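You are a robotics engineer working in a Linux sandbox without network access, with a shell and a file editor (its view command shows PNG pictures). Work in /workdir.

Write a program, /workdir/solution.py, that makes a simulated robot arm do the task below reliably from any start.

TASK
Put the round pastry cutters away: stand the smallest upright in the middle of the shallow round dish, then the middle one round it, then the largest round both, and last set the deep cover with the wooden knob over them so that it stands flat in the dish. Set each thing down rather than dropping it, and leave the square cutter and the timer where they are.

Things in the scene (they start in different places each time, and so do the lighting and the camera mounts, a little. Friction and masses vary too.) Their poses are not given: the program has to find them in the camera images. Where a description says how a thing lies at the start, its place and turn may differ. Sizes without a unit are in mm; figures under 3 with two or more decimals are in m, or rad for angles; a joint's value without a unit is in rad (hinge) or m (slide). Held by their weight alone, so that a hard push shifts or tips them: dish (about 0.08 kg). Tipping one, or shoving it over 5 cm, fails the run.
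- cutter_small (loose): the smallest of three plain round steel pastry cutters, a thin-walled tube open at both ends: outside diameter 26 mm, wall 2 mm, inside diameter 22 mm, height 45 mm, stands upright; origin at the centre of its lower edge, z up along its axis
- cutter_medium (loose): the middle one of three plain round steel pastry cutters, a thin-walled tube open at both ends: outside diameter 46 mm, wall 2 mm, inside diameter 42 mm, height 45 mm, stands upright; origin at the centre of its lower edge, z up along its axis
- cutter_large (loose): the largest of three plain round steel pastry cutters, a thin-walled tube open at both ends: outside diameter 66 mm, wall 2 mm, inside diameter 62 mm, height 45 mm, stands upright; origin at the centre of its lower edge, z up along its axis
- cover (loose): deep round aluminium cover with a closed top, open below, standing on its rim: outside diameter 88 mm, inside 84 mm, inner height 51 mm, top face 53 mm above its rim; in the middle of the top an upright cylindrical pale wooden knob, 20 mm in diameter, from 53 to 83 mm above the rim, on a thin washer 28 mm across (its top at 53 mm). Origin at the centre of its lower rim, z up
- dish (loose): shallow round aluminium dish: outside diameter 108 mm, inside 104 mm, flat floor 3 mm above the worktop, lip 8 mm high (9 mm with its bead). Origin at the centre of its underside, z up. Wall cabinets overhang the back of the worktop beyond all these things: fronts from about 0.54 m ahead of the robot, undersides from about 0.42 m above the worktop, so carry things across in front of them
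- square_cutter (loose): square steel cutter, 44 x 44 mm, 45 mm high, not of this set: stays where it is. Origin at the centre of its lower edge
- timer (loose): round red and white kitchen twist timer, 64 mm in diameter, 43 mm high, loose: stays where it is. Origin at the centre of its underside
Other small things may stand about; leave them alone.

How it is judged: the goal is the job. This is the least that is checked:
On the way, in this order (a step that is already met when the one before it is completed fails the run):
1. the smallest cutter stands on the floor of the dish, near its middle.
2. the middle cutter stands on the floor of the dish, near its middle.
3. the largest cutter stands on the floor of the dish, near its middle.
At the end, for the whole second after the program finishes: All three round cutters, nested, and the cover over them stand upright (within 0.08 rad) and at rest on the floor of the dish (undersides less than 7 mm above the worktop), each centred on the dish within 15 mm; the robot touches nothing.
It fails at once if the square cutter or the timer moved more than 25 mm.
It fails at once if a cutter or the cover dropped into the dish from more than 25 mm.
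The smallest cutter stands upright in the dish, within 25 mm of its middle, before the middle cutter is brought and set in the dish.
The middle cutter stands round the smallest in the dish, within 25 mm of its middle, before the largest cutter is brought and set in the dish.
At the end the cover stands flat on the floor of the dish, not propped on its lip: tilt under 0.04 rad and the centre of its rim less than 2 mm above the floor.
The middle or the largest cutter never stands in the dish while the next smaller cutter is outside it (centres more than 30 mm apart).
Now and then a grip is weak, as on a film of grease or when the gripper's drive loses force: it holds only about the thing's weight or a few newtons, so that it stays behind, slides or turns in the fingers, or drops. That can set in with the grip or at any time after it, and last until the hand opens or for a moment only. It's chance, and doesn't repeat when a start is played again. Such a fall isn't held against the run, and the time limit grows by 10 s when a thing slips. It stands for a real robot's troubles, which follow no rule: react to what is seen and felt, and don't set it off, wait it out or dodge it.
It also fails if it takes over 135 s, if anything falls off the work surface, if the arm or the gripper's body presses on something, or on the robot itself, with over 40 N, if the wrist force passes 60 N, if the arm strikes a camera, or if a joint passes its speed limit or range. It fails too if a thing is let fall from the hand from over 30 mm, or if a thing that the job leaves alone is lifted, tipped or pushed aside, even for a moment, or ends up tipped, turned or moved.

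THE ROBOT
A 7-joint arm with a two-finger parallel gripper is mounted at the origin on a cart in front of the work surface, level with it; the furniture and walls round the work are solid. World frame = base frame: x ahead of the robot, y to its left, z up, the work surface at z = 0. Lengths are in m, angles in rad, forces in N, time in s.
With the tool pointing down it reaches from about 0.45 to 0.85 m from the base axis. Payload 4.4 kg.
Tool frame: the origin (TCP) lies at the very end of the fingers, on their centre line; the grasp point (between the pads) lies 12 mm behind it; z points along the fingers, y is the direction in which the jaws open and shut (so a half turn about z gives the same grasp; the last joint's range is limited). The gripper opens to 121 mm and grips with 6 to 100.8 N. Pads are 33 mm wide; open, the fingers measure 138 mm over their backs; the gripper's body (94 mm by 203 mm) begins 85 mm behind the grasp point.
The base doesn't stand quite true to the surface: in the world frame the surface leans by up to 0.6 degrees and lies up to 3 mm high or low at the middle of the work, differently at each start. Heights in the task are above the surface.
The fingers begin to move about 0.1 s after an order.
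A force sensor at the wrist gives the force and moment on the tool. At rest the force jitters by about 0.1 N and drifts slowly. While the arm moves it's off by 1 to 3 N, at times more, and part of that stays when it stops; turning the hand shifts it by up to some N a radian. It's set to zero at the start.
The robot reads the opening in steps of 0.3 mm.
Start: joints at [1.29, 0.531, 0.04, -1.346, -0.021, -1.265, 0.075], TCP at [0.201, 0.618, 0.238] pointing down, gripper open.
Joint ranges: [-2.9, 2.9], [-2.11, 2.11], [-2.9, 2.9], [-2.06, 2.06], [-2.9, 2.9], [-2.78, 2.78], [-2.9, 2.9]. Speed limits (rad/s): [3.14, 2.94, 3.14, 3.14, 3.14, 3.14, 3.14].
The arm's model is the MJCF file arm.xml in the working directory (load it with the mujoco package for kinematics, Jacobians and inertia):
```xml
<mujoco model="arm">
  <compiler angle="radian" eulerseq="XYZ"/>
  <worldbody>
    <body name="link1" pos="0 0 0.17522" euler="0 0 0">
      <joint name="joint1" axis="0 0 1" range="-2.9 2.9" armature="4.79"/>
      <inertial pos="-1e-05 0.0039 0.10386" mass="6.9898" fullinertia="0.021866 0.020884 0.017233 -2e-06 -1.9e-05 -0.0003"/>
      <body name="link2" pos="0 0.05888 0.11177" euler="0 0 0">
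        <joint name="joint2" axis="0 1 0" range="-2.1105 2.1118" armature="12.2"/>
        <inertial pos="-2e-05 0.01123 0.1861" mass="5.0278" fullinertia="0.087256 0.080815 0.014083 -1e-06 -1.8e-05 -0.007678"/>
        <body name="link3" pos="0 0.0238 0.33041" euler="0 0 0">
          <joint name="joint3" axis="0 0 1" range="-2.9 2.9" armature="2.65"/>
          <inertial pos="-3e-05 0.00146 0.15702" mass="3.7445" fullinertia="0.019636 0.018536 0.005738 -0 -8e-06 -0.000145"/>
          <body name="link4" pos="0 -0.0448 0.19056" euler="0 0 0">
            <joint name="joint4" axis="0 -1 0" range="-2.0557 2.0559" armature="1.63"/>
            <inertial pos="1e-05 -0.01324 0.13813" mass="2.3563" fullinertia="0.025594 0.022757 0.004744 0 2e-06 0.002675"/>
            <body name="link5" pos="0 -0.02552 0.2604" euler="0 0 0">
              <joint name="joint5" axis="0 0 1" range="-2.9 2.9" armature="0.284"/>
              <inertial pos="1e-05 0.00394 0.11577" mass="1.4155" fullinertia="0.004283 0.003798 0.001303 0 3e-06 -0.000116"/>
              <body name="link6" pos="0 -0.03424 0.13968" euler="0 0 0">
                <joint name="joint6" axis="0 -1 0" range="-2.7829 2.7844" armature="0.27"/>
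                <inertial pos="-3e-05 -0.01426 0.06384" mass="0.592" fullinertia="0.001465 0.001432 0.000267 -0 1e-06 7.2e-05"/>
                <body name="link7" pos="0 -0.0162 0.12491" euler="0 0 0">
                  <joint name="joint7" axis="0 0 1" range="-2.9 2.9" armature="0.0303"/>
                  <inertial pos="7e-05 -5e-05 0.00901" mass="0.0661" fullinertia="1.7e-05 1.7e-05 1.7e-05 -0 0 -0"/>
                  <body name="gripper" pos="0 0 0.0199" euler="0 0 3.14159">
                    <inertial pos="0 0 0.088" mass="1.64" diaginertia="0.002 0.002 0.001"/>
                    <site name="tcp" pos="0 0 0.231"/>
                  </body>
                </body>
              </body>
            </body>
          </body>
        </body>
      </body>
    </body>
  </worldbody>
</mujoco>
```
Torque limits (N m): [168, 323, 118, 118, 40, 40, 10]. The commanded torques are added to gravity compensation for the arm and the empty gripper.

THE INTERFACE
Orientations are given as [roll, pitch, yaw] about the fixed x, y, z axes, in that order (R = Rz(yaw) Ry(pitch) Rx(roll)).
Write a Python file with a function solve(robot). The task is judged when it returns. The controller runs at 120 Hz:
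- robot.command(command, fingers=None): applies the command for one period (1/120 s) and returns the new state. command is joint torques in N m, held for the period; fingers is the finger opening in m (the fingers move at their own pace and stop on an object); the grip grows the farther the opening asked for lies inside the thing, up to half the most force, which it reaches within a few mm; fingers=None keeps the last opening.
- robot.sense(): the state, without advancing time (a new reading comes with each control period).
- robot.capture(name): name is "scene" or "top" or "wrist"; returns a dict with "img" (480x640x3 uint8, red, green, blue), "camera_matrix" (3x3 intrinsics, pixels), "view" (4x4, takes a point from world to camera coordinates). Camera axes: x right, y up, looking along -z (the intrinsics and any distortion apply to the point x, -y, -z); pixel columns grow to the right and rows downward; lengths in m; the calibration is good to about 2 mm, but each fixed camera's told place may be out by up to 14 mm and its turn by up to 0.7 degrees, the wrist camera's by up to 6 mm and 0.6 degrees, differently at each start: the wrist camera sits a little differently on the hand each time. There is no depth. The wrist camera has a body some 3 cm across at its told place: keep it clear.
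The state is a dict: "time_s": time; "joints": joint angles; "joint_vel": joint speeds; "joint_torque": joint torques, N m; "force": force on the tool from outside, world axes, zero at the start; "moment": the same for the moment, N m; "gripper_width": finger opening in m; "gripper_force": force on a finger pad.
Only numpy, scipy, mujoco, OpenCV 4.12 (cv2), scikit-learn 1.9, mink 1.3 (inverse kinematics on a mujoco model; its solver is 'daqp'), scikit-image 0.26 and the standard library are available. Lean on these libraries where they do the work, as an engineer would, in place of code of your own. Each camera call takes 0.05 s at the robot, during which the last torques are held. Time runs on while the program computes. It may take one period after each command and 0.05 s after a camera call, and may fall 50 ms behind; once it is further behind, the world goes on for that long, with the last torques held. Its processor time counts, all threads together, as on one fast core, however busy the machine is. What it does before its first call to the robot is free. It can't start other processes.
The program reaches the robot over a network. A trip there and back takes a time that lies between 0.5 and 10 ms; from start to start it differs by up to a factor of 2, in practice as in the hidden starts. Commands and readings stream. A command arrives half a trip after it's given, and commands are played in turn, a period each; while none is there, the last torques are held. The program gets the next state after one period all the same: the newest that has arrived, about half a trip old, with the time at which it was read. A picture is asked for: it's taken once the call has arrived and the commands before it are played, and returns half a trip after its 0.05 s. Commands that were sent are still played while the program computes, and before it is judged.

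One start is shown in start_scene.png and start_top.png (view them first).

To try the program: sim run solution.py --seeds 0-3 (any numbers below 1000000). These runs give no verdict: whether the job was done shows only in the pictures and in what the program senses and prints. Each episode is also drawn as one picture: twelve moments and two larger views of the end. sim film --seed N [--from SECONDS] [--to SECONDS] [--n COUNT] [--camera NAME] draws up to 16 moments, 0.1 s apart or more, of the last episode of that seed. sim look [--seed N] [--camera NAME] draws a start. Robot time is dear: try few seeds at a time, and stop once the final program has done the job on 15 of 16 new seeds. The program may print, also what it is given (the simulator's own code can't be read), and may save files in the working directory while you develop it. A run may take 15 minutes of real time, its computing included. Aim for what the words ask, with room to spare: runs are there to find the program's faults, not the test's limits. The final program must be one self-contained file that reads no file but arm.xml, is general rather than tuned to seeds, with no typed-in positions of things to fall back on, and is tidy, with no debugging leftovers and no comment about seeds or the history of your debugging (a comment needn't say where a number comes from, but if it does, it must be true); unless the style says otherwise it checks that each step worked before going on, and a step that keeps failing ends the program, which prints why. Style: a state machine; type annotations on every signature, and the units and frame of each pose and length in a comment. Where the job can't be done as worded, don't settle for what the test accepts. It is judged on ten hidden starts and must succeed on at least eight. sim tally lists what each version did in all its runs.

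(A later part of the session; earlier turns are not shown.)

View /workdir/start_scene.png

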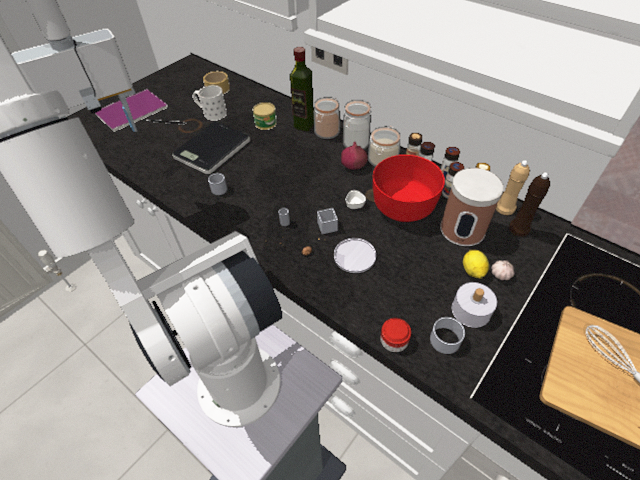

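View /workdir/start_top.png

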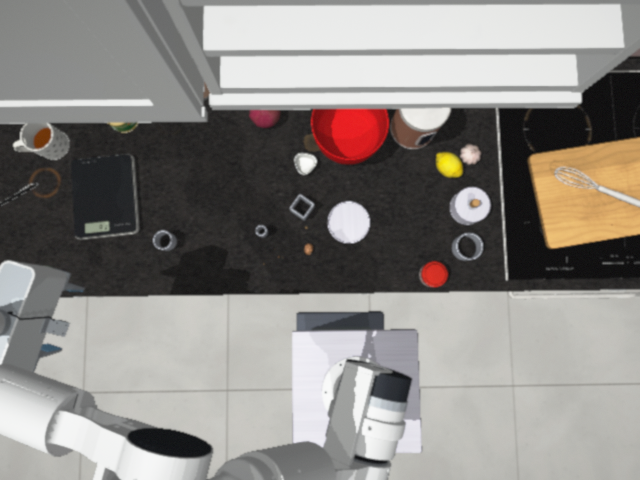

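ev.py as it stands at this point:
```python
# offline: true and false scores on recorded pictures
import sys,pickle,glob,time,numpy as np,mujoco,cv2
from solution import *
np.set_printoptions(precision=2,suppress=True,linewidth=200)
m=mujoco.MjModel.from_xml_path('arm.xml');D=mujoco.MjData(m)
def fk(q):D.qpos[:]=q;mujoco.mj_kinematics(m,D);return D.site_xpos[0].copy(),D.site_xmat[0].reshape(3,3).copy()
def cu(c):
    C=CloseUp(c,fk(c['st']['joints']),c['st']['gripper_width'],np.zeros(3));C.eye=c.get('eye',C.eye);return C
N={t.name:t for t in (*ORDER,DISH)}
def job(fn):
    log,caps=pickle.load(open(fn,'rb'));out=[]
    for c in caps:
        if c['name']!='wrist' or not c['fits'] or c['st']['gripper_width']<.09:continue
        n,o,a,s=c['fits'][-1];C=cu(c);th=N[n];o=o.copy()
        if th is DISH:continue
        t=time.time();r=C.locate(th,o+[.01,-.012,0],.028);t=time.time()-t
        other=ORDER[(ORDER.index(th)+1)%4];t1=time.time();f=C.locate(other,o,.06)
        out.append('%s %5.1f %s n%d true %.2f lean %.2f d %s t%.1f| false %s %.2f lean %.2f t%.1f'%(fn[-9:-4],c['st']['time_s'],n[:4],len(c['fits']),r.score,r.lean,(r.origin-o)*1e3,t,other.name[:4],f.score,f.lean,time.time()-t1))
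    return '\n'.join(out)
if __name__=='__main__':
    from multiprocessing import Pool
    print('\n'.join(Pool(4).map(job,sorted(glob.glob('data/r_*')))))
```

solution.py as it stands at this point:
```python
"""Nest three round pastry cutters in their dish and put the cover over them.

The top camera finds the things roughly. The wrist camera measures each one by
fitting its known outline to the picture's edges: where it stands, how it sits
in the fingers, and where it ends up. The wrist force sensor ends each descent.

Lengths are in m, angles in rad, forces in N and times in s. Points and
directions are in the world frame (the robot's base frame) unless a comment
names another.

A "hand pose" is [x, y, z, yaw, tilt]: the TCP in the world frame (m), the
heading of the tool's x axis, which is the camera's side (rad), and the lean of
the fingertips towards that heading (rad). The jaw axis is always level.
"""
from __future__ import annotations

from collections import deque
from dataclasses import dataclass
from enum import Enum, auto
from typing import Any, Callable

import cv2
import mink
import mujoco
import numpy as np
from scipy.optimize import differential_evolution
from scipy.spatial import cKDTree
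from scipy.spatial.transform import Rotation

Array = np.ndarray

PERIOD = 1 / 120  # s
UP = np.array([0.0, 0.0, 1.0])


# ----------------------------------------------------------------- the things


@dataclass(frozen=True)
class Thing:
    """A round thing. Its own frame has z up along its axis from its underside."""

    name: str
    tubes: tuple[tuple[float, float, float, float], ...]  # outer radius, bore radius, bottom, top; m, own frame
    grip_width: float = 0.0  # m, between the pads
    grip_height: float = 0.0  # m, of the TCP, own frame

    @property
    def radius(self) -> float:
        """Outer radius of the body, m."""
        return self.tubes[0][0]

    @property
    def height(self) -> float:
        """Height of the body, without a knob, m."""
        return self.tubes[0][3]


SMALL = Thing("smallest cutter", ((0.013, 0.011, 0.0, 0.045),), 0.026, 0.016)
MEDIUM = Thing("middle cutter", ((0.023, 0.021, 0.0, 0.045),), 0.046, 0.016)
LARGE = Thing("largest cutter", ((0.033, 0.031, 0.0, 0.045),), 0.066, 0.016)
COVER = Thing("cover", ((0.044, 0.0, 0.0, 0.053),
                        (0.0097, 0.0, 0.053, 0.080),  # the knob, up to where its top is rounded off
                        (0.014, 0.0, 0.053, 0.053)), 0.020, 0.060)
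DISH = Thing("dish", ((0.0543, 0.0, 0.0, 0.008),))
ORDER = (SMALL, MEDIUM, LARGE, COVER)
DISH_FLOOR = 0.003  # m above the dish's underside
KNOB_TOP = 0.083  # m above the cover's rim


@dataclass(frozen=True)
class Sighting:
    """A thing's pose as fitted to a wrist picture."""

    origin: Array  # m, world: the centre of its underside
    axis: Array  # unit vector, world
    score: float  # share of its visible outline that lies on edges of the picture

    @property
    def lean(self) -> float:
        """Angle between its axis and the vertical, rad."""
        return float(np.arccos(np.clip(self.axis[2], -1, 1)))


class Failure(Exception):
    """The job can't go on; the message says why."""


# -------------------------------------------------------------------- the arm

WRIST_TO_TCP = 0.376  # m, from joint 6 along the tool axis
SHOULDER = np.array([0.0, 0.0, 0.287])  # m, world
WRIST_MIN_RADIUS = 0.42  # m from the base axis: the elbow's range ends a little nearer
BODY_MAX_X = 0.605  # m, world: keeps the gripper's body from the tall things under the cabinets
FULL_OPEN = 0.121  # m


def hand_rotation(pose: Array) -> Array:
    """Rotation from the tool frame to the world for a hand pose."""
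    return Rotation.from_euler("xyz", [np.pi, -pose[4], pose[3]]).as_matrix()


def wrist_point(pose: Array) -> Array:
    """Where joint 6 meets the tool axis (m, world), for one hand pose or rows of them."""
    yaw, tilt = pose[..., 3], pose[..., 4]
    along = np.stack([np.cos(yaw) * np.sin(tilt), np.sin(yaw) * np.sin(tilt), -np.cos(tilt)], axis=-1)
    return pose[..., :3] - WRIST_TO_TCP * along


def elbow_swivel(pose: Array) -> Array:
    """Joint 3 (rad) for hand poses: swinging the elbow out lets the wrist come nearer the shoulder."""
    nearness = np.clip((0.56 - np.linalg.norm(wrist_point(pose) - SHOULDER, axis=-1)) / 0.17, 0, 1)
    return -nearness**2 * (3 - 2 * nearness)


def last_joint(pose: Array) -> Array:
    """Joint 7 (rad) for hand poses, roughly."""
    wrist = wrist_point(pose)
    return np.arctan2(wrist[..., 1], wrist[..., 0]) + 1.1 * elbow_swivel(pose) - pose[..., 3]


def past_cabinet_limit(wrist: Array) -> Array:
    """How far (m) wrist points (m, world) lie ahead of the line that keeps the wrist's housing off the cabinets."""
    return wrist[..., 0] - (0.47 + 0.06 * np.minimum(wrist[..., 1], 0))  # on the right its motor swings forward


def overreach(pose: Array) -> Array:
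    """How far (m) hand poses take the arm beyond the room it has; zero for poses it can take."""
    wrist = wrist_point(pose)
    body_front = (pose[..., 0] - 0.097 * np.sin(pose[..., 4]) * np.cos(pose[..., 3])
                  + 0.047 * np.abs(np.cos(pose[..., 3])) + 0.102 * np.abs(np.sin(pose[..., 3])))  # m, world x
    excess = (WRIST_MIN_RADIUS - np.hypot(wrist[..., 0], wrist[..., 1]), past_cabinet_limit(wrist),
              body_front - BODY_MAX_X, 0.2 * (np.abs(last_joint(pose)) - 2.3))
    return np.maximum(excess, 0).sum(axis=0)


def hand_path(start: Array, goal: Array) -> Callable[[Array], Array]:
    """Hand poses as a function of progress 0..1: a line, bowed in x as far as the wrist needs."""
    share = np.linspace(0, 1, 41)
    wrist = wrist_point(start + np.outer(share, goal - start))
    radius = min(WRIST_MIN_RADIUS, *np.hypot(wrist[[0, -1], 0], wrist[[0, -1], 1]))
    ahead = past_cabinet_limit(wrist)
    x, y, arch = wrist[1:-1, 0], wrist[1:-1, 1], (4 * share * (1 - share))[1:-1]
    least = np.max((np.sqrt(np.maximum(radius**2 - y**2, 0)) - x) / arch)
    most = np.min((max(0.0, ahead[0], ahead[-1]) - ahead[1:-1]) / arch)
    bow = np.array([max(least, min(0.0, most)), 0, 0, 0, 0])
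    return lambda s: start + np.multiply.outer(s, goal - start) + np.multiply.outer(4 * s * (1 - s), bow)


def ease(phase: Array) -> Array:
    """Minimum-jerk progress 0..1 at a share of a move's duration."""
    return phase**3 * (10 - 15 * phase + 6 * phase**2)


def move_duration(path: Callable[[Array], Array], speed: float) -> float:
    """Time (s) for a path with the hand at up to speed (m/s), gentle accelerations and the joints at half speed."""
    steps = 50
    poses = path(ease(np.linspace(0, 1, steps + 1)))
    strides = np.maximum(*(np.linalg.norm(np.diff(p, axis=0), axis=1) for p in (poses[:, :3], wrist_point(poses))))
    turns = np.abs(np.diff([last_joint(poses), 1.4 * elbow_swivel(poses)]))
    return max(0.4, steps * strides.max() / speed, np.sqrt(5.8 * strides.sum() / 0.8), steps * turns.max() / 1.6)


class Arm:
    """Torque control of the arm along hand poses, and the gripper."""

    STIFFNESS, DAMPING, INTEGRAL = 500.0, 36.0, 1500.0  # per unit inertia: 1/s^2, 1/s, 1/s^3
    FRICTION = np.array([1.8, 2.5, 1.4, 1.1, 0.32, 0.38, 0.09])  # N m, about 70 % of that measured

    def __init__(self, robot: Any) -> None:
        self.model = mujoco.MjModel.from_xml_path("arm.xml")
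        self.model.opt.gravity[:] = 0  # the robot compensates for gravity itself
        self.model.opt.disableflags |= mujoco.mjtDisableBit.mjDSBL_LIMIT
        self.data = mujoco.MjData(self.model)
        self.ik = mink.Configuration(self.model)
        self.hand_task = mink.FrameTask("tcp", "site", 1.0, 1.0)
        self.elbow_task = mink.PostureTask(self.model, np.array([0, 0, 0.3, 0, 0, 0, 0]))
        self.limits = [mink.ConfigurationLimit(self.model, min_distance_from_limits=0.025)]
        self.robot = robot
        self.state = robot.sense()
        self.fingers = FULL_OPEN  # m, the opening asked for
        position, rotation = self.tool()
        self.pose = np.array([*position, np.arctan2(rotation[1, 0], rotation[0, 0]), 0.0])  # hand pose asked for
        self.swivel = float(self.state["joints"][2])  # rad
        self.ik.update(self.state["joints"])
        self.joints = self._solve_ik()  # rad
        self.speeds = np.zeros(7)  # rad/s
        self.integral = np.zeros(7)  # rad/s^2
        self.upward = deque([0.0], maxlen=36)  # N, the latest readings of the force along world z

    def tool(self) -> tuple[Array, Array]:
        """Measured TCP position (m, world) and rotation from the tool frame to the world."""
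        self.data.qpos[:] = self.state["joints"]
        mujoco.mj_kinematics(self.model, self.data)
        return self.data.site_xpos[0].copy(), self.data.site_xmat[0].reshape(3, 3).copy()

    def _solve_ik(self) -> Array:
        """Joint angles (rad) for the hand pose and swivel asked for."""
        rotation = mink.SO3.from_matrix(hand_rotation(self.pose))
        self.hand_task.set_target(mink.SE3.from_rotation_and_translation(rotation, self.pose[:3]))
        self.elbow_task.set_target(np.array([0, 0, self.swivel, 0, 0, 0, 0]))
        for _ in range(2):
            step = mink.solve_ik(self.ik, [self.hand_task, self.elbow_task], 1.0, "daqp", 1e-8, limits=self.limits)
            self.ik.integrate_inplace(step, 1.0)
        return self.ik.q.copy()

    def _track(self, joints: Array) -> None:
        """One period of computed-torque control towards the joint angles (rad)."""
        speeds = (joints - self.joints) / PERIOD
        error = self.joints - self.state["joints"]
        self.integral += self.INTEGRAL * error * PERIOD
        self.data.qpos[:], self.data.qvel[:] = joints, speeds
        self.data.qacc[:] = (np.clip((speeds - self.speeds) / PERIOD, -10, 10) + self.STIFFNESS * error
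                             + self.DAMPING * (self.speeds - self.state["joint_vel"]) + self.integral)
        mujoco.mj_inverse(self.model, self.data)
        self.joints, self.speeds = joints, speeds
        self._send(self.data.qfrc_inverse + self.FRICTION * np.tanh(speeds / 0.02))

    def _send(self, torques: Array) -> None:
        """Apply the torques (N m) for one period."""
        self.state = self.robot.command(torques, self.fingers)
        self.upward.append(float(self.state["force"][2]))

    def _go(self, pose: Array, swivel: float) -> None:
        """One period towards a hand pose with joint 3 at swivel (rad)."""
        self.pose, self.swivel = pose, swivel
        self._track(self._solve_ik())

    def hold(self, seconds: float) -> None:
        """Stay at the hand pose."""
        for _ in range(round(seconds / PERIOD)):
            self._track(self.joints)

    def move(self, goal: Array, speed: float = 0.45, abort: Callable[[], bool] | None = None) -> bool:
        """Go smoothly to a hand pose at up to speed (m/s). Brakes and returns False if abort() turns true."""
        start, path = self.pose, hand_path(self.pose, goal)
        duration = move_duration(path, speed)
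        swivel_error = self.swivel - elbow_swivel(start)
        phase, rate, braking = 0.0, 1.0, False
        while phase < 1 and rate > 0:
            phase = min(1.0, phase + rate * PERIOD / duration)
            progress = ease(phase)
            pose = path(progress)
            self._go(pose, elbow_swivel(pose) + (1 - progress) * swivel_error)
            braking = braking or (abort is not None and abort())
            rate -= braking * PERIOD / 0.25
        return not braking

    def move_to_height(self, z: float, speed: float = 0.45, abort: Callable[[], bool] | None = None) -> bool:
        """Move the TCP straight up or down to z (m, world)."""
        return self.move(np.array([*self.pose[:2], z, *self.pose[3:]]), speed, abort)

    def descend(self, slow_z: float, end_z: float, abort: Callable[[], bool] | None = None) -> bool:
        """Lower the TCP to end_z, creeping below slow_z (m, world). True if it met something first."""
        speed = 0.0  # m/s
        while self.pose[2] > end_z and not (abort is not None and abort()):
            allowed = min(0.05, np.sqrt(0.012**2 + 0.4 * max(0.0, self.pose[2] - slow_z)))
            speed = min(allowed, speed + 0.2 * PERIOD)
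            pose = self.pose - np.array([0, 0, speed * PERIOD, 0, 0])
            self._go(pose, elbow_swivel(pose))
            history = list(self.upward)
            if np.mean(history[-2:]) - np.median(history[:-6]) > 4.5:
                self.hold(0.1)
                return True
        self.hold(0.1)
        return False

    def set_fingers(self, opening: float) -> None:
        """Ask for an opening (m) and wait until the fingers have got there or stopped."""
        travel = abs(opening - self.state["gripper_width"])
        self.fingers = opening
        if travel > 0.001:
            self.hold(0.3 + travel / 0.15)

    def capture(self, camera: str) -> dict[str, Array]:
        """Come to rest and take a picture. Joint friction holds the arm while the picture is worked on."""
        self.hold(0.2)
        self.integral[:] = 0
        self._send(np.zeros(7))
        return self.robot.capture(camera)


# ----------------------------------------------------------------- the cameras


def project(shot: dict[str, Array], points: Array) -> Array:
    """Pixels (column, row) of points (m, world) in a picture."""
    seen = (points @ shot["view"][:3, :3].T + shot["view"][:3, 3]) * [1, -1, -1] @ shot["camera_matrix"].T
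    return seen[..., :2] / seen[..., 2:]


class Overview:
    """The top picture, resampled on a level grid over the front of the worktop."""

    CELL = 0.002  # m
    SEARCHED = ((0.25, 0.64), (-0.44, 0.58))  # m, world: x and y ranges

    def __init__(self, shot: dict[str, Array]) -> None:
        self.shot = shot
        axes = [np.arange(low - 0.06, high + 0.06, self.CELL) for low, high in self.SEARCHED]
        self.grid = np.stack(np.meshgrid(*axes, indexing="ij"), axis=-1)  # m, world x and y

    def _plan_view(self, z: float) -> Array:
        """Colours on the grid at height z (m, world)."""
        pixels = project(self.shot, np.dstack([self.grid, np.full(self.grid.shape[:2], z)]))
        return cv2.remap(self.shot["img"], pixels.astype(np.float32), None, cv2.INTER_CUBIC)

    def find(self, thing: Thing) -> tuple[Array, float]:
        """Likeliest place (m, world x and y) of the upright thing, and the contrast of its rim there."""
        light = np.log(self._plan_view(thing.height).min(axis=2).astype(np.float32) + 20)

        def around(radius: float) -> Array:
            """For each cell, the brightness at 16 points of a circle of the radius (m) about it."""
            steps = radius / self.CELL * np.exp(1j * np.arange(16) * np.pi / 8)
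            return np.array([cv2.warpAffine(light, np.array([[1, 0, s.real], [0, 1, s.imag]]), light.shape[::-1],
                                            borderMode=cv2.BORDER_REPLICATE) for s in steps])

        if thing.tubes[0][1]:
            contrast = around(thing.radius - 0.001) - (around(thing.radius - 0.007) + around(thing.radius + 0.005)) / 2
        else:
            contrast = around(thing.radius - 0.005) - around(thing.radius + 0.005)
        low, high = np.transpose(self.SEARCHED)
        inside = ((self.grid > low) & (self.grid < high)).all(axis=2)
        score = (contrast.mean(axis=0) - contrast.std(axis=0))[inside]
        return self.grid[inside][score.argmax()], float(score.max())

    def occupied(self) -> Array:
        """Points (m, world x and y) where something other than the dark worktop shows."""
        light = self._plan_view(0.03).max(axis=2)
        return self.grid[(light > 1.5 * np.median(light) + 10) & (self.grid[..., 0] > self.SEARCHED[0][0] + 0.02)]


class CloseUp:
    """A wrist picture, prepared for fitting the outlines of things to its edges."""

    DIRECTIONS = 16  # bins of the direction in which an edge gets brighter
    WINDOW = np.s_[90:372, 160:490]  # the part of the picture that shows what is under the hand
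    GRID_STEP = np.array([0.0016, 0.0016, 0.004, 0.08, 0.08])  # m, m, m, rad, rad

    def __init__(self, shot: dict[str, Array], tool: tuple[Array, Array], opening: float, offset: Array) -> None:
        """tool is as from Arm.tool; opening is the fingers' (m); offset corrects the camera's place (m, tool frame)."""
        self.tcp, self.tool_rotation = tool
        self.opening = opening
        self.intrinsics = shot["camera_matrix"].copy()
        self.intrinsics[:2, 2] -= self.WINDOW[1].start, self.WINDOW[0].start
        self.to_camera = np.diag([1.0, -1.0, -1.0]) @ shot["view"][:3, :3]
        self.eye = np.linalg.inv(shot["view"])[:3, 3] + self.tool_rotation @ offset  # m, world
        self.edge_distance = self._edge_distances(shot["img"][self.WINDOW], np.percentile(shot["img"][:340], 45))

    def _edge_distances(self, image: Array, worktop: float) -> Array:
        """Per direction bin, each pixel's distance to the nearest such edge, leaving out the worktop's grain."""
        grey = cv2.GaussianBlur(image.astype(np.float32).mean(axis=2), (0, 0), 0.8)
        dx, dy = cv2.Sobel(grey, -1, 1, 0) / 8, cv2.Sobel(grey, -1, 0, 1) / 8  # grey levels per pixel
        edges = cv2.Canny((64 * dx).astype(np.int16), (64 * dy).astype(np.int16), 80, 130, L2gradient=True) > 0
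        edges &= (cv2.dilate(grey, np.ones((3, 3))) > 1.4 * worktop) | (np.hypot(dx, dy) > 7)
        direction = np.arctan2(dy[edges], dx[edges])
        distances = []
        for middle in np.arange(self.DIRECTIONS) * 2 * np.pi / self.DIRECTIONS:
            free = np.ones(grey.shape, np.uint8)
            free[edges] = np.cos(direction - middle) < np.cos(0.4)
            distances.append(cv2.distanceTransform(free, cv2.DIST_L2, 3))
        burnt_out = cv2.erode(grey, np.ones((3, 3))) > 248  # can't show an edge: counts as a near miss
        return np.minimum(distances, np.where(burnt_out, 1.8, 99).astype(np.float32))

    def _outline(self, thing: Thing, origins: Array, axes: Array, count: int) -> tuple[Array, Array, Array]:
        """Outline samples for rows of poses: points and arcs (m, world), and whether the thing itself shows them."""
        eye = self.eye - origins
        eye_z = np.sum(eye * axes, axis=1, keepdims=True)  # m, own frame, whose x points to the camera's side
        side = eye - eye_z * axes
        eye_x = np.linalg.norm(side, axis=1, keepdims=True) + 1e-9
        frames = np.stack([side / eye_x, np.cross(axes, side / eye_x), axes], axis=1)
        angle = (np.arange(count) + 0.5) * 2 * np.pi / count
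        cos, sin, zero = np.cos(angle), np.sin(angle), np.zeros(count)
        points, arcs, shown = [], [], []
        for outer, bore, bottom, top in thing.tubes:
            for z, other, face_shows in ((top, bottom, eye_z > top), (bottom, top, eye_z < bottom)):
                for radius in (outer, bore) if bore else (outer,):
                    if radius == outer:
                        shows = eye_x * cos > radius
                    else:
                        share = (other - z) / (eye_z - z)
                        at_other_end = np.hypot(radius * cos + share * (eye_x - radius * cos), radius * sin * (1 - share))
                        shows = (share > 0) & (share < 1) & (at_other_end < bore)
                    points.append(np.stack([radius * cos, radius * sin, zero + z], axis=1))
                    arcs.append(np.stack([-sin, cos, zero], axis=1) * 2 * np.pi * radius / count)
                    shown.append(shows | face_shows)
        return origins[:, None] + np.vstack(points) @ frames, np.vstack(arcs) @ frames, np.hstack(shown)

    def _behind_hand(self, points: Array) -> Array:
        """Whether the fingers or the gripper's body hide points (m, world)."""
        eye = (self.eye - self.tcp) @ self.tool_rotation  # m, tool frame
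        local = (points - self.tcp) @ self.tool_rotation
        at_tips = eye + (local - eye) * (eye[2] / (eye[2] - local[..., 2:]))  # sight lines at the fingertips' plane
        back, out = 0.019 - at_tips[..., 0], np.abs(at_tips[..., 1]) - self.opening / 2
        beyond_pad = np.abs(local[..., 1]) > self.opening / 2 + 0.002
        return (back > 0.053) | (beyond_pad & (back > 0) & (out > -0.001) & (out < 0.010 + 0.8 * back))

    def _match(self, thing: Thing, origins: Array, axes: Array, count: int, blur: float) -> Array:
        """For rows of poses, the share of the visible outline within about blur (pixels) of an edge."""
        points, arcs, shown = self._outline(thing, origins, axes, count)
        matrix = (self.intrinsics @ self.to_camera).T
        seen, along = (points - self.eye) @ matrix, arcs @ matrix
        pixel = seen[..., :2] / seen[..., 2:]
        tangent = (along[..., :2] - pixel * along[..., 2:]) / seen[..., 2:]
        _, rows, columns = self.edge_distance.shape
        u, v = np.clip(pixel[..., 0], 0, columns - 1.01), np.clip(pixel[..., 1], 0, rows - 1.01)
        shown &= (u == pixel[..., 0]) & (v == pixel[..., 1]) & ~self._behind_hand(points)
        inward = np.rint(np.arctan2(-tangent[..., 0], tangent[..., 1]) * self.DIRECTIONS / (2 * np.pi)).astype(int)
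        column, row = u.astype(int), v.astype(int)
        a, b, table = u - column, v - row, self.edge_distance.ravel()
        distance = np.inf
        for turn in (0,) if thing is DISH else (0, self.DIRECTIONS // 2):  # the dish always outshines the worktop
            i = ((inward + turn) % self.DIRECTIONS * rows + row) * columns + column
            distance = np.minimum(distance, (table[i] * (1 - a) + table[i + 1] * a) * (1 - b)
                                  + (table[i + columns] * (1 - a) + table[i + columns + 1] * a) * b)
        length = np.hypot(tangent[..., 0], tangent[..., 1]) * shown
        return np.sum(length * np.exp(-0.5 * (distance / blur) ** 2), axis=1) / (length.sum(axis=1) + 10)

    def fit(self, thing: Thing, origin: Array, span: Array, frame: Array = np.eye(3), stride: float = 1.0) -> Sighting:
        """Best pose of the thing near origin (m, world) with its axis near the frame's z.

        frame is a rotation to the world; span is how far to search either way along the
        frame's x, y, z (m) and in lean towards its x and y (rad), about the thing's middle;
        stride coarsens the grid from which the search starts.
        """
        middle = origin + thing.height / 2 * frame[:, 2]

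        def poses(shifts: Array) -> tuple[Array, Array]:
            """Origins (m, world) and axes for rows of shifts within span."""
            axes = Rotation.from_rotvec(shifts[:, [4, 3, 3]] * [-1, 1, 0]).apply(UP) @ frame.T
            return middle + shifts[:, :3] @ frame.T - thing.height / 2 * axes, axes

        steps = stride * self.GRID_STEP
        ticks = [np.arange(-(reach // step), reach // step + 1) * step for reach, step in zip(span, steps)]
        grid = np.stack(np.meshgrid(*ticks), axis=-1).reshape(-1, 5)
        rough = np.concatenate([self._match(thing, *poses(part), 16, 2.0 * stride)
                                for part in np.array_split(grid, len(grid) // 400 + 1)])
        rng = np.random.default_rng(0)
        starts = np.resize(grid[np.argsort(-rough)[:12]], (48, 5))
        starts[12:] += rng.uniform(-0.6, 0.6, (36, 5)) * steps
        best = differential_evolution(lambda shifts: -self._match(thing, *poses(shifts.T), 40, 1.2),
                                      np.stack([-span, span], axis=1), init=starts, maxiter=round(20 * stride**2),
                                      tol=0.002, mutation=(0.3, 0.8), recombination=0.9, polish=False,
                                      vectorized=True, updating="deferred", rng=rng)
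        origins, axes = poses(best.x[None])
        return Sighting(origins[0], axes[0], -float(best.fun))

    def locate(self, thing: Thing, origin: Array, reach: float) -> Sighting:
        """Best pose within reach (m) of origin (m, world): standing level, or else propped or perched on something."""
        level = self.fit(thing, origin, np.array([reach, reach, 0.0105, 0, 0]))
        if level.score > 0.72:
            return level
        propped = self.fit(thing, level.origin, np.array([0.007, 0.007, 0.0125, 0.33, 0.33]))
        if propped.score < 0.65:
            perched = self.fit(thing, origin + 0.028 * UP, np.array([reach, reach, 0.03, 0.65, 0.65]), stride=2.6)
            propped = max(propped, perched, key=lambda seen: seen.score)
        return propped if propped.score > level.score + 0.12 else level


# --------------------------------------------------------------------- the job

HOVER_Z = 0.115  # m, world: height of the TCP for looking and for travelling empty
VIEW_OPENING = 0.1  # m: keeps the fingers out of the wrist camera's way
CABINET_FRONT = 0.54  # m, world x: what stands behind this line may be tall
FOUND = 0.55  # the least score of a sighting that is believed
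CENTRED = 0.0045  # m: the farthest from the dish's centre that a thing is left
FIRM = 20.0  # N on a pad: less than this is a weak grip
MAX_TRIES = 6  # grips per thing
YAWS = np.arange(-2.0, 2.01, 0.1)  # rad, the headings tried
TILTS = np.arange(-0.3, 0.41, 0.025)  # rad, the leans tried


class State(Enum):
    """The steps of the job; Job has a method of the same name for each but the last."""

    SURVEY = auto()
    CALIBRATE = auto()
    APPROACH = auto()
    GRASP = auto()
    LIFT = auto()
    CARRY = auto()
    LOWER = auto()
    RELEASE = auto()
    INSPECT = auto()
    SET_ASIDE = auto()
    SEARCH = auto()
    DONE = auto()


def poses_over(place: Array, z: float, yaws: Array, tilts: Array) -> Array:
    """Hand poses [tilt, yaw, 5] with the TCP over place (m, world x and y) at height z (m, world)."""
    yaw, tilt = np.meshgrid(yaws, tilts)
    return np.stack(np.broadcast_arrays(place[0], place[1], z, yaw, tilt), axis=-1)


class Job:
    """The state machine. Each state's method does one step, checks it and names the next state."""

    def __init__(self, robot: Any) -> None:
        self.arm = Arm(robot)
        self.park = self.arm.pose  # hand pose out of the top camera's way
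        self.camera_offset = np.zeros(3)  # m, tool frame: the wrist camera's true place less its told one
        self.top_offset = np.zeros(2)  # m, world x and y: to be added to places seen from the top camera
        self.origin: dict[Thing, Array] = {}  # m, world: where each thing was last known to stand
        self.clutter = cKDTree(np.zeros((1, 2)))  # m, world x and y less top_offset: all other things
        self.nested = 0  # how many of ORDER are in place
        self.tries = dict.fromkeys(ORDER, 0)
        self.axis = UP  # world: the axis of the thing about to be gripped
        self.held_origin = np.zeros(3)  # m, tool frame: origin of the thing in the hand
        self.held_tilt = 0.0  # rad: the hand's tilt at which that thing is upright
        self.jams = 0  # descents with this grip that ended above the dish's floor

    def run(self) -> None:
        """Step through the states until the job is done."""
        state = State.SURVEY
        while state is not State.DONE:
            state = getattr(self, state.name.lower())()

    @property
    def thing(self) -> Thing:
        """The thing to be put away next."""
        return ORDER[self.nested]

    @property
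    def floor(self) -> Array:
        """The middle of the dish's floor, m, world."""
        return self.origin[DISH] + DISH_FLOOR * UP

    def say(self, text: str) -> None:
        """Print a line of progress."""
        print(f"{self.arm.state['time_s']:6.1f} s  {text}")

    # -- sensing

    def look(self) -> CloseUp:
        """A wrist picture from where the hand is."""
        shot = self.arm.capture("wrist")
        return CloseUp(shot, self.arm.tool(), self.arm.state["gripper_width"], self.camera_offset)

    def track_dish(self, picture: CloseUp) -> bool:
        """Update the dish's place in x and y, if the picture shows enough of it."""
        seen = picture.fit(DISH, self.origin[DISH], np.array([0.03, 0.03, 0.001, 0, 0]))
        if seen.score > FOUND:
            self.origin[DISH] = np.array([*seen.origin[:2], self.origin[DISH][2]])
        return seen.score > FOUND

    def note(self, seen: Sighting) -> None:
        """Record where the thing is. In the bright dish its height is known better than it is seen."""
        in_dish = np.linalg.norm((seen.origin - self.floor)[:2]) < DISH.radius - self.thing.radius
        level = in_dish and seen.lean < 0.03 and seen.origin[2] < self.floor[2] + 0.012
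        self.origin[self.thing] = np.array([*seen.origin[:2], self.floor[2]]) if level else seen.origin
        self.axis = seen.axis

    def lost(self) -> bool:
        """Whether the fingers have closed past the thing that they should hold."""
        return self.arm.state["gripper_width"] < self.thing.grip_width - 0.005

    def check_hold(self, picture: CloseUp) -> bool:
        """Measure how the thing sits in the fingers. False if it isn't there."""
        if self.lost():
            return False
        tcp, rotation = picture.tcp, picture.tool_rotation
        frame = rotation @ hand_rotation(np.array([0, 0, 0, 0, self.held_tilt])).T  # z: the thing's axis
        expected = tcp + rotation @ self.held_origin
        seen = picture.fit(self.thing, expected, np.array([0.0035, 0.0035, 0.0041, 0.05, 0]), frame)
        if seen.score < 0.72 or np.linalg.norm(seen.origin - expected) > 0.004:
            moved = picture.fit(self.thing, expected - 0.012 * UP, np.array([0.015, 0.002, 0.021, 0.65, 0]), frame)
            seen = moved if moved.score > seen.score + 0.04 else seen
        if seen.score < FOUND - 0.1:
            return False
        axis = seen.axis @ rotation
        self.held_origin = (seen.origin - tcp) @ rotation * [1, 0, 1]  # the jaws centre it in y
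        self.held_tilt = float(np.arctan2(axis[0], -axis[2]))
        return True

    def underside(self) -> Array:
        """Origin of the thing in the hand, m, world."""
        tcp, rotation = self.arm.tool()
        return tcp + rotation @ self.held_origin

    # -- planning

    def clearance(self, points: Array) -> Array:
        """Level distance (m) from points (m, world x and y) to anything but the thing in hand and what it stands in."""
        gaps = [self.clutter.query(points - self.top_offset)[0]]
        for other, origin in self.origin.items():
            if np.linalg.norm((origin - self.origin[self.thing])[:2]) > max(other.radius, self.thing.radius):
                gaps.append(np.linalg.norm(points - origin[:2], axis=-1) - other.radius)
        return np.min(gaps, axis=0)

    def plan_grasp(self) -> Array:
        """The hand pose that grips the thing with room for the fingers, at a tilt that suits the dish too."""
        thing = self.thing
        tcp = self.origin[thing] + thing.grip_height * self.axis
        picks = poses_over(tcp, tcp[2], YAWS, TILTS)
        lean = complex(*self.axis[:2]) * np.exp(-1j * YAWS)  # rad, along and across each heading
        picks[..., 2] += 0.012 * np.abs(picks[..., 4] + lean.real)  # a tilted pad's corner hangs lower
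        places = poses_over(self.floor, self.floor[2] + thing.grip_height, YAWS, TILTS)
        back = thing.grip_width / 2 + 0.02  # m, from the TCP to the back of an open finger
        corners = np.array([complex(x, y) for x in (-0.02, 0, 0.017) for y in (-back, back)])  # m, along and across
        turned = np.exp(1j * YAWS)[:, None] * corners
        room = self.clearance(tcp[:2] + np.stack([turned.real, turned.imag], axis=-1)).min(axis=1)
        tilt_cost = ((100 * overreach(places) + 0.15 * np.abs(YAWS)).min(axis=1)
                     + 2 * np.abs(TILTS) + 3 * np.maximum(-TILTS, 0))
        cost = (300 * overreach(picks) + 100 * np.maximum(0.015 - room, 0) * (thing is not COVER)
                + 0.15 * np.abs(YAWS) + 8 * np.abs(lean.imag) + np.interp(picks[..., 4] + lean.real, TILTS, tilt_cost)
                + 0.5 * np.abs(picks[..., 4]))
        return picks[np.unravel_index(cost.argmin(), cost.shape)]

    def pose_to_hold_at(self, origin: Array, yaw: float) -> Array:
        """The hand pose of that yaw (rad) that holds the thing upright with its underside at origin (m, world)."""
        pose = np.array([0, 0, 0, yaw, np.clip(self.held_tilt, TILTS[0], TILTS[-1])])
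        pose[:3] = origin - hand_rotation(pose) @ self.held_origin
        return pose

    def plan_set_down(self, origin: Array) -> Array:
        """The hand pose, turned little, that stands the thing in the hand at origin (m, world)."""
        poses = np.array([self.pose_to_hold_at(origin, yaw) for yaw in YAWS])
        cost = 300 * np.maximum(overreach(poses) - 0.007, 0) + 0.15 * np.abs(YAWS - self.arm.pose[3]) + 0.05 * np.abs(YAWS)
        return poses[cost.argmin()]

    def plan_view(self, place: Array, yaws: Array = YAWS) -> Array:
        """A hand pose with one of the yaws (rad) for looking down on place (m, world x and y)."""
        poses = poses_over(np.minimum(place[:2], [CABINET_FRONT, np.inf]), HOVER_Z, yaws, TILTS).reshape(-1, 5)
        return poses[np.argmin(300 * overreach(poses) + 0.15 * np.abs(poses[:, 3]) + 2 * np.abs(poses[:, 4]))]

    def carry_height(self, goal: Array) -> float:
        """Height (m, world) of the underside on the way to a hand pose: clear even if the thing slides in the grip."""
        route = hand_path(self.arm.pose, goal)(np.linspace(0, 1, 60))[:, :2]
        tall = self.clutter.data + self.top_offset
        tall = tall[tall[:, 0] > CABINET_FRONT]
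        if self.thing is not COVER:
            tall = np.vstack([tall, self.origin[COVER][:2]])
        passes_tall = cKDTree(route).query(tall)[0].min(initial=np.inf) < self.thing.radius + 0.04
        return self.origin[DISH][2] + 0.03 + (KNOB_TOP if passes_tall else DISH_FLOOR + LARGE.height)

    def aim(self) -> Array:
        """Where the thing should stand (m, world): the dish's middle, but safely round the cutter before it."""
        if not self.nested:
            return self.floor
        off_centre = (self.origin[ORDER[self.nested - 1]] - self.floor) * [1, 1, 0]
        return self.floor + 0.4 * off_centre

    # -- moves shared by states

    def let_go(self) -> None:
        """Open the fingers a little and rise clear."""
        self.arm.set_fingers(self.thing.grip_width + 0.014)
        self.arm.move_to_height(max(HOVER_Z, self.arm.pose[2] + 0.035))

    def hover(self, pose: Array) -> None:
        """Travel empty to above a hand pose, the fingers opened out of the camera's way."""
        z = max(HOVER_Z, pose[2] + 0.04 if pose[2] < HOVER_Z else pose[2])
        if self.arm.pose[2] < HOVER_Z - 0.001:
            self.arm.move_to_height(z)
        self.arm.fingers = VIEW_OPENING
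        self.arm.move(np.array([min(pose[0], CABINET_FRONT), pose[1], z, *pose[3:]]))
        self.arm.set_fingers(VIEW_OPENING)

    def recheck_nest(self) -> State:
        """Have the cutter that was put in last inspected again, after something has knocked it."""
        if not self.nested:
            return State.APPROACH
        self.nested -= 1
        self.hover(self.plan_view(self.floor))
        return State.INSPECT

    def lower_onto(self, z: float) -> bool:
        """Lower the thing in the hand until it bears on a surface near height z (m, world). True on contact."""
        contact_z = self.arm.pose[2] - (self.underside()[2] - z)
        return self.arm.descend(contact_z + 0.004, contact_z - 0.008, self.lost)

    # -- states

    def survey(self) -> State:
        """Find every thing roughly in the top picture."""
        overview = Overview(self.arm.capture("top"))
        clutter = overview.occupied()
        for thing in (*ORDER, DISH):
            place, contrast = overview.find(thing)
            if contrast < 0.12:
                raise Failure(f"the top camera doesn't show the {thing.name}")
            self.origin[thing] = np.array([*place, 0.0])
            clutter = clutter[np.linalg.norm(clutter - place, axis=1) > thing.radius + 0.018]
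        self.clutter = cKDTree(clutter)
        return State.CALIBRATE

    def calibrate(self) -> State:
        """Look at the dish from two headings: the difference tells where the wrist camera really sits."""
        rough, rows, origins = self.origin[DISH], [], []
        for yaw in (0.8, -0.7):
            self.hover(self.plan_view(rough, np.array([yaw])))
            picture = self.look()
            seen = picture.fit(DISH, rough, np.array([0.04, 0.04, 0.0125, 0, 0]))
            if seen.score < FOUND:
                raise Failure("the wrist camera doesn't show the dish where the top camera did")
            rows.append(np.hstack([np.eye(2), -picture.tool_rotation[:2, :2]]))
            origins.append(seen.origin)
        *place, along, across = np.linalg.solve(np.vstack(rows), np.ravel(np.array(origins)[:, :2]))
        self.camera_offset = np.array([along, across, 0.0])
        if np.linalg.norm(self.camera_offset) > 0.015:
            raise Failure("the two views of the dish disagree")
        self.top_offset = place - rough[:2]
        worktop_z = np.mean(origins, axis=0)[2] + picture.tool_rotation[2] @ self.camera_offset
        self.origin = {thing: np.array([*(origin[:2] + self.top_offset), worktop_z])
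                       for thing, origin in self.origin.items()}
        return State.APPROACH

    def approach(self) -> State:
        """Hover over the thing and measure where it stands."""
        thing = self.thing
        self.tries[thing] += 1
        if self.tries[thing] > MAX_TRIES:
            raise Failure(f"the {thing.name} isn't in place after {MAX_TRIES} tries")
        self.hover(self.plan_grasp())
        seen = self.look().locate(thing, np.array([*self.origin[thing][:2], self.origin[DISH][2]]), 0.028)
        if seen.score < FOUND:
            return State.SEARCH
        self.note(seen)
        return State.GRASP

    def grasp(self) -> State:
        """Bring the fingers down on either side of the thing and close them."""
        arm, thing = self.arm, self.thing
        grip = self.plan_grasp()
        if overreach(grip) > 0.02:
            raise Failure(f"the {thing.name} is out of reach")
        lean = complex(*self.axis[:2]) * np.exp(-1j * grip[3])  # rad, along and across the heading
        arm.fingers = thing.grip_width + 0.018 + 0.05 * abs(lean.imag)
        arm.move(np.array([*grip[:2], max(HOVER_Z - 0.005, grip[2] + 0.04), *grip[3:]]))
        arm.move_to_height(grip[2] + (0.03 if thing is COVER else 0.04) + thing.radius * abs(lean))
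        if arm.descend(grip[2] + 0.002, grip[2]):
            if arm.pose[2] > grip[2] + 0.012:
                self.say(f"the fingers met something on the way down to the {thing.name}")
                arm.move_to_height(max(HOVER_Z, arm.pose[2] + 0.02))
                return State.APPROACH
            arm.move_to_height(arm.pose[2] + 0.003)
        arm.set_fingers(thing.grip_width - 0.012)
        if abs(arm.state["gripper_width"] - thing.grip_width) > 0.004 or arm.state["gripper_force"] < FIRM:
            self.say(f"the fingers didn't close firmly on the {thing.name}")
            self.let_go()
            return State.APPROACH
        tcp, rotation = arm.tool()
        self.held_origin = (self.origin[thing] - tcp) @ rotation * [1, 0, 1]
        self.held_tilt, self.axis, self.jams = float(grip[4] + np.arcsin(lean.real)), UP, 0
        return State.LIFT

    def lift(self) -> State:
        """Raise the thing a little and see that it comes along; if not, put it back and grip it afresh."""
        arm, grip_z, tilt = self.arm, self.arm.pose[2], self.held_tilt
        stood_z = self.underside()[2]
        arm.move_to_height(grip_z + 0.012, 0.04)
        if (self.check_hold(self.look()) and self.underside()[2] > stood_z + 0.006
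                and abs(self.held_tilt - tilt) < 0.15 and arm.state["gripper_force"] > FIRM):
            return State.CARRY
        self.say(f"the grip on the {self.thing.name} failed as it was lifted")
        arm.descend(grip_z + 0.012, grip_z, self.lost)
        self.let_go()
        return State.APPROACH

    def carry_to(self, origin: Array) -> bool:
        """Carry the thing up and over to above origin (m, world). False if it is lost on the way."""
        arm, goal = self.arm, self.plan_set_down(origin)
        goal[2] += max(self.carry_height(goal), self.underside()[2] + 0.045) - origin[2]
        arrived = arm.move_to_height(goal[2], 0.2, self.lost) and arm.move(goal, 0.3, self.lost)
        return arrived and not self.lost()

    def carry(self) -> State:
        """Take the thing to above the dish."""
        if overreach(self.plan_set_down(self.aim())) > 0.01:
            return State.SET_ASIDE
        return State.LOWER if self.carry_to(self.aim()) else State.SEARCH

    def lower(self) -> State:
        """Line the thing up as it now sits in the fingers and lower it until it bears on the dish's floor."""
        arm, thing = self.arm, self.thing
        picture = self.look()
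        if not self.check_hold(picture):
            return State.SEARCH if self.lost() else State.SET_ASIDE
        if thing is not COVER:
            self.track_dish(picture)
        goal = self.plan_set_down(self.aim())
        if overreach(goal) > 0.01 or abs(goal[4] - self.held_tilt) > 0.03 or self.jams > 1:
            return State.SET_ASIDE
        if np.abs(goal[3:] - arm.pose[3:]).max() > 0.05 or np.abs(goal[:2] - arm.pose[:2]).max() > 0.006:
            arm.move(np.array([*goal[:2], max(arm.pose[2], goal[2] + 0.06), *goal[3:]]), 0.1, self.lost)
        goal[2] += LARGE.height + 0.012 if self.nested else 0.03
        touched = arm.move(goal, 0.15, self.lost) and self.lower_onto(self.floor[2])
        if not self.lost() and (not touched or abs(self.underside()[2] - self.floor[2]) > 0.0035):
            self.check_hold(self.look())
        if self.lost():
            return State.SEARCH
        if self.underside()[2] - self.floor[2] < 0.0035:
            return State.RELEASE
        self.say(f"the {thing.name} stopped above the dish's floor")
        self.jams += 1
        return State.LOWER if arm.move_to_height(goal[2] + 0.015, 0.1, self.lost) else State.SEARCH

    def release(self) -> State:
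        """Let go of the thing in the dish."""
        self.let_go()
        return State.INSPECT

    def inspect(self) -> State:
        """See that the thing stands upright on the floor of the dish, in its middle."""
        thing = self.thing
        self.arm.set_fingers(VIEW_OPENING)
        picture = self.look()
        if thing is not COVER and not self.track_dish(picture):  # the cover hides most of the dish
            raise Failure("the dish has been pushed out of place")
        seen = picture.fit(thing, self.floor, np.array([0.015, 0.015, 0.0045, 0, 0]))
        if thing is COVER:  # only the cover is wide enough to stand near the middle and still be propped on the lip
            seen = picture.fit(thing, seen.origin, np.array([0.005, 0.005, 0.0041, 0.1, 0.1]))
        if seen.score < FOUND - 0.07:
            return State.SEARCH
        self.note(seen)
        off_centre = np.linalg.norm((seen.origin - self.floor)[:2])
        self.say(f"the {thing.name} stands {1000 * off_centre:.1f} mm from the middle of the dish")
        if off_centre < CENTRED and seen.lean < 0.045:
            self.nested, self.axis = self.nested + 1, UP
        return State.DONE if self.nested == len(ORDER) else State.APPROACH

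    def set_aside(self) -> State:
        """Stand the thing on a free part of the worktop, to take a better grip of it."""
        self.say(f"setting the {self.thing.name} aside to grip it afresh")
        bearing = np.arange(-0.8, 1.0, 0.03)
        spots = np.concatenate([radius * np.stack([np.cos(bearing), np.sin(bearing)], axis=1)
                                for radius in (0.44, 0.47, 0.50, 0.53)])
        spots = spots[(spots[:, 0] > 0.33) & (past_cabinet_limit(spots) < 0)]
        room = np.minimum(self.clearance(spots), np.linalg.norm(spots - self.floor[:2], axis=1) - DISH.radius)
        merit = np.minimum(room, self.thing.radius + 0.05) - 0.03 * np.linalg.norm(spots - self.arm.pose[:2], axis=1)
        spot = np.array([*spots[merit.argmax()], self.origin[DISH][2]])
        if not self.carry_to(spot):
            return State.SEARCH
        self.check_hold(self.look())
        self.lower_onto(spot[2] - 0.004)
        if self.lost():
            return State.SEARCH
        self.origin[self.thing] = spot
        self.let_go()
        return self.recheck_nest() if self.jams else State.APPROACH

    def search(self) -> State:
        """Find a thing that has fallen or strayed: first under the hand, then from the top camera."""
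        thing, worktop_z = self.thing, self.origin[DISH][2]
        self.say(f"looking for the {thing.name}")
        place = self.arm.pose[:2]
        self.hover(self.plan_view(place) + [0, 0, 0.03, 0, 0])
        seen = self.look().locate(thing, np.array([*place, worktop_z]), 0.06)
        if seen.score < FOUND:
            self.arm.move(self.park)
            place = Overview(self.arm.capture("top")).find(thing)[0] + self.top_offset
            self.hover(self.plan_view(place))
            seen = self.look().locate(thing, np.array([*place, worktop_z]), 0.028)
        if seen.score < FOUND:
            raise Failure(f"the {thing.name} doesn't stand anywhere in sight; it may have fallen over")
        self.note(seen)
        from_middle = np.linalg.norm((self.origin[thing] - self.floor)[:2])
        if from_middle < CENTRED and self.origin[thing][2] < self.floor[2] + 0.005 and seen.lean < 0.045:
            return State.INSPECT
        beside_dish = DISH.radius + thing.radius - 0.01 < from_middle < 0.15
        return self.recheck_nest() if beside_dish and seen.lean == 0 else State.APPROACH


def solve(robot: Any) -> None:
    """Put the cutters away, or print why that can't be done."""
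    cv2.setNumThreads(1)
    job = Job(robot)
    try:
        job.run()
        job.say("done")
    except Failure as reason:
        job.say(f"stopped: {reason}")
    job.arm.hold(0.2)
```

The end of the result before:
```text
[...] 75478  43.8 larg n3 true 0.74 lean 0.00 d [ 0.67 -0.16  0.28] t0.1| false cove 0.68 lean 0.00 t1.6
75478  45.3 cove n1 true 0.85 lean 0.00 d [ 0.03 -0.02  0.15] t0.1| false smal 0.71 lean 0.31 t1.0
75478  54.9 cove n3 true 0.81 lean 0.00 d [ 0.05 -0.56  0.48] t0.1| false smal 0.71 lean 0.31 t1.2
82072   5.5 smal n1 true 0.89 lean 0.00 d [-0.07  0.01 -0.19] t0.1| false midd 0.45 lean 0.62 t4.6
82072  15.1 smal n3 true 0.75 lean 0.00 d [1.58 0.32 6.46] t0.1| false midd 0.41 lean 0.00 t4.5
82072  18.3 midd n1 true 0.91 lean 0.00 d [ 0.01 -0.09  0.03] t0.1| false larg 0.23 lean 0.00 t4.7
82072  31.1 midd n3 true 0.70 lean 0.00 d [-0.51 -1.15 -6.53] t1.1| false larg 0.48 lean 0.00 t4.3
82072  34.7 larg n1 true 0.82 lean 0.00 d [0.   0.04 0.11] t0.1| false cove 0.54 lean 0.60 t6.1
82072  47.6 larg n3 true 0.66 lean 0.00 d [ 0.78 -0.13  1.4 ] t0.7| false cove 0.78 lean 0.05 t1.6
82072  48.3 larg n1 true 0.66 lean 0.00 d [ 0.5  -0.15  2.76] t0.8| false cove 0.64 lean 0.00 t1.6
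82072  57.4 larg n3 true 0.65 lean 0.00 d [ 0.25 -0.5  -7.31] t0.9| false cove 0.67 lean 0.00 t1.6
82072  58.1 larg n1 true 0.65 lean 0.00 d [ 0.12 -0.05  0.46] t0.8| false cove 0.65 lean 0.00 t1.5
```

```bash
cd /workdir; cat > ed.py <<'E'
s=open('solution.py').read()
def rep(a,b):
    global s
    assert s.count(a)==1,a
    s=s.replace(a,b)
def between(a,b,new):
    global s
    i=s.index(a);j=s.index(b,i);s=s[:i]+new+s[j:]
def save(): open('solution.py','w').write(s)
E
python - <<'E'
exec(open('ed.py').read())
rep('''        self.edge_distance = self._edge_distances(shot["img"][self.WINDOW], np.percentile(shot["img"][:340], 45))
''','''        image = shot["img"][self.WINDOW].astype(np.float32)
        self.edge_distance = self._edge_distances(image, np.percentile(shot["img"][:340], 45))
        red, green, blue = np.moveaxis(cv2.GaussianBlur(image, (0, 0), 1.0), 2, 0)
        wood = (red - blue > 0.2 * red + 8) & (green > 0.55 * red) & (green > blue)
        self.wood = cv2.dilate(wood.astype(np.uint8), np.ones((7, 7))) > 0  # on or beside the knob's colour
''')
rep('image.astype(np.float32).mean(axis=2)','image.mean(axis=2)')
rep('''        shown &= (u == pixel[..., 0]) & (v == pixel[..., 1]) & ~self._behind_hand(points)
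''','''        in_view = (u == pixel[..., 0]) & (v == pixel[..., 1]) & ~self._behind_hand(points)
''')
rep('''        return np.sum(length * np.exp(-0.5 * (distance / blur) ** 2), axis=1) / (length.sum(axis=1) + 10)
''','''        matched = length * in_view * np.exp(-0.5 * (distance / blur) ** 2)
        if thing is COVER:
            knob = (origins + 0.072 * axes - self.eye) @ matrix
            column, row = np.clip(knob[:, :2] / knob[:, 2:], 0, [columns - 1, rows - 1]).astype(int).T
            matched *= np.where(self.wood[row, column], 1.0, 0.4)[:, None]
        else:
            matched *= ~self.wood[row, column]
        return matched.sum(axis=1) / (np.maximum((length * in_view).sum(axis=1), 0.75 * length.sum(axis=1)) + 10)
''')
save()
E
OMP_NUM_THREADS=1 python ev.py | awk '{print $2,$3,$4,$6,$8,"|",$(NF-4),$(NF-3),$(NF-1)}' | column -c 200
cat > ev2.py <<'E'
from ev import *
for fn in sorted(glob.glob('data/r_*')):
    log,caps=pickle.load(open(fn,'rb'));l=''
    for c in caps:
        if c['name']!='wrist' or not c['fits'] or c['st']['gripper_width']>.09:continue
        n,o,a,s=c['fits'][0];C=cu(c);R=C.tool_rotation;y=R[:,1];z=np.array([0,0,1.]);F=np.c_[np.cross(y,z),y,z]
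        r=C.fit(N[n],o,np.array([.0035,.0035,.0041,.05,0]),F);w=C.fit(N[n],o-[0,0,.012],np.array([.015,.002,.021,.65,0]),F)
        l+='%s %.2f %.2f %.1f| '%(n[0],r.score,w.score,np.linalg.norm(w.origin-r.origin)*1e3)
    print(l)
E
python ev2.py
```

```text
s 0.90 0.90 0.0| s 0.87 0.87 0.1| m 0.87 0.87 0.1| m 0.81 0.81 0.1| l 0.89 0.89 0.6| l 0.82 0.82 0.0| c 0.77 0.77 0.1| c 0.72 0.72 0.1| 
s 0.87 0.87 0.1| s 0.88 0.88 0.3| m 0.79 0.79 0.0| m 0.73 0.73 0.1| l 0.84 0.84 0.0| l 0.75 0.75 0.0| c 0.78 0.78 0.1| c 0.79 0.79 0.1| 
s 0.90 0.90 0.1| s 0.89 0.89 0.2| m 0.92 0.92 0.1| m 0.90 0.90 0.1| l 0.87 0.87 0.1| l 0.81 0.81 0.0| c 0.80 0.80 0.2| c 0.76 0.76 0.0| 
s 0.92 0.92 0.1| s 0.91 0.91 0.0| m 0.86 0.86 0.1| m 0.83 0.83 0.1| l 0.83 0.82 0.0| l 0.84 0.84 0.0| c 0.77 0.77 0.1| c 0.66 0.64 0.4| 
s 0.76 0.76 0.1| s 0.81 0.81 0.2| m 0.68 0.68 0.0| m 0.76 0.76 0.1| l 0.72 0.72 0.1| l 0.73 0.73 0.1| c 0.77 0.77 0.3| c 0.76 0.76 0.1| 
s 0.90 0.90 0.0| s 0.89 0.89 0.0| m 0.85 0.85 0.2| m 0.82 0.82 0.0| m 0.77 0.77 0.2| l 0.85 0.85 0.0| l 0.82 0.82 0.0| c 0.76 0.76 0.1| c 0.77 0.77 0.1| 
s 0.87 0.87 0.2| s 0.91 0.91 0.2| m 0.90 0.90 0.0| m 0.89 0.89 0.1| l 0.86 0.86 0.1| l 0.84 0.84 0.2| c 0.76 0.76 0.1| c 0.74 0.74 0.1| 
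s 0.88 0.88 0.3| s 0.86 0.86 0.4| m 0.79 0.79 0.2| m 0.79 0.79 0.1| m 0.86 0.86 0.1| l 0.84 0.84 0.2| l 0.83 0.83 0.1| l 0.78 0.78 0.0| l 0.85 0.85 0.1| l 0.78 0.78 0.0| 
bash: column: command not found
```

```bash
cd /workdir; OMP_NUM_THREADS=1 python ev.py | awk '{print $2,$3,$4,$6,$8,"|",$(NF-4),$(NF-3),$(NF-1)}' | paste - - - 
```

```text
7.5 smal n1 0.87 0.00 | midd 0.38 0.68	20.8 smal n3 0.73 0.00 | midd 0.43 0.00	22.6 midd n1 0.89 0.00 | larg 0.33 0.00
32.4 midd n3 0.79 0.00 | larg 0.49 0.00	34.2 larg n1 0.90 0.00 | cove 0.09 0.00	45.0 larg n3 0.75 0.00 | cove 0.26 0.00
47.3 cove n1 0.87 0.00 | smal 0.38 0.00	58.6 cove n3 0.67 0.18 | smal 0.39 0.00	8.7 smal n1 0.81 0.00 | midd 0.18 0.00
19.5 smal n3 0.76 0.00 | midd 0.38 0.00	21.6 midd n1 0.88 0.00 | larg 0.26 0.00	33.0 midd n3 0.61 0.00 | larg 0.52 0.00
36.5 larg n1 0.86 0.00 | cove 0.12 0.00	49.8 larg n3 0.67 0.00 | cove 0.27 0.00	51.1 cove n1 0.80 0.00 | smal 0.55 0.78
61.0 cove n3 0.85 0.00 | smal 0.54 0.74	6.6 smal n1 0.89 0.00 | midd 0.23 0.00	17.5 smal n3 0.72 0.00 | midd 0.43 0.00
19.0 midd n1 0.91 0.00 | larg 0.30 0.00	29.1 midd n3 0.67 0.00 | larg 0.52 0.00	30.6 larg n1 0.87 0.00 | cove 0.25 0.87
40.4 larg n3 0.65 0.00 | cove 0.26 0.00	44.6 cove n1 0.83 0.00 | smal 0.37 0.00	57.0 cove n3 0.83 0.00 | smal 0.40 0.00
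6.6 smal n1 0.89 0.00 | midd 0.21 0.00	16.8 smal n3 0.87 0.00 | midd 0.52 0.75	19.5 midd n1 0.92 0.00 | larg 0.28 0.00
32.0 midd n3 0.79 0.00 | larg 0.49 0.00	33.2 larg n1 0.88 0.00 | cove 0.09 0.00	43.0 larg n3 0.73 0.00 | cove 0.26 0.00
45.0 cove n1 0.89 0.00 | smal 0.34 0.00	56.5 cove n3 0.67 0.00 | smal 0.39 0.00	10.1 smal n1 0.88 0.00 | midd 0.23 0.00
23.1 smal n3 0.91 0.00 | midd 0.41 0.72	25.8 midd n1 0.83 0.00 | larg 0.25 0.00	38.8 midd n3 0.89 0.00 | larg 0.42 0.00
40.3 larg n1 0.93 0.00 | cove 0.08 0.00	50.7 larg n3 0.88 0.00 | cove 0.32 0.00	52.1 cove n1 0.88 0.00 | smal 0.45 0.87
62.5 cove n3 0.86 0.00 | smal 0.46 0.89	5.7 smal n1 0.85 0.00 | midd 0.42 0.54	15.3 smal n3 0.86 0.00 | midd 0.54 0.66
18.1 midd n1 0.88 0.00 | larg 0.32 0.00	32.1 midd n3 0.80 0.00 | larg 0.42 0.00	34.3 larg n1 0.87 0.00 | cove 0.10 0.00
46.5 larg n3 0.79 0.00 | cove 0.27 0.00	47.7 cove n1 0.83 0.00 | smal 0.58 0.70	56.9 cove n3 0.80 0.00 | smal 0.55 0.51
9.4 smal n1 0.92 0.00 | midd 0.92 0.00	19.1 smal n3 0.75 0.00 | midd 0.42 0.00	20.6 midd n1 0.92 0.00 | larg 0.28 0.00
30.5 midd n3 0.74 0.00 | larg 0.52 0.00	32.4 larg n1 0.93 0.00 | cove 0.23 0.88	43.8 larg n3 0.74 0.00 | cove 0.27 0.00
45.3 cove n1 0.85 0.00 | smal 0.35 0.00	54.9 cove n3 0.81 0.00 | smal 0.59 0.68	5.5 smal n1 0.89 0.00 | midd 0.33 0.90
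15.1 smal n3 0.75 0.00 | midd 0.41 0.00	18.3 midd n1 0.91 0.00 | larg 0.23 0.00	31.1 midd n3 0.70 0.00 | larg 0.48 0.00
34.7 larg n1 0.82 0.00 | cove 0.08 0.00	47.6 larg n3 0.66 0.00 | cove 0.27 0.00	48.3 larg n1 0.66 0.00 | cove 0.26 0.00
57.4 larg n3 0.65 0.00 | cove 0.27 0.00	58.1 larg n1 0.65 0.00 | cove 0.26 0.00
```

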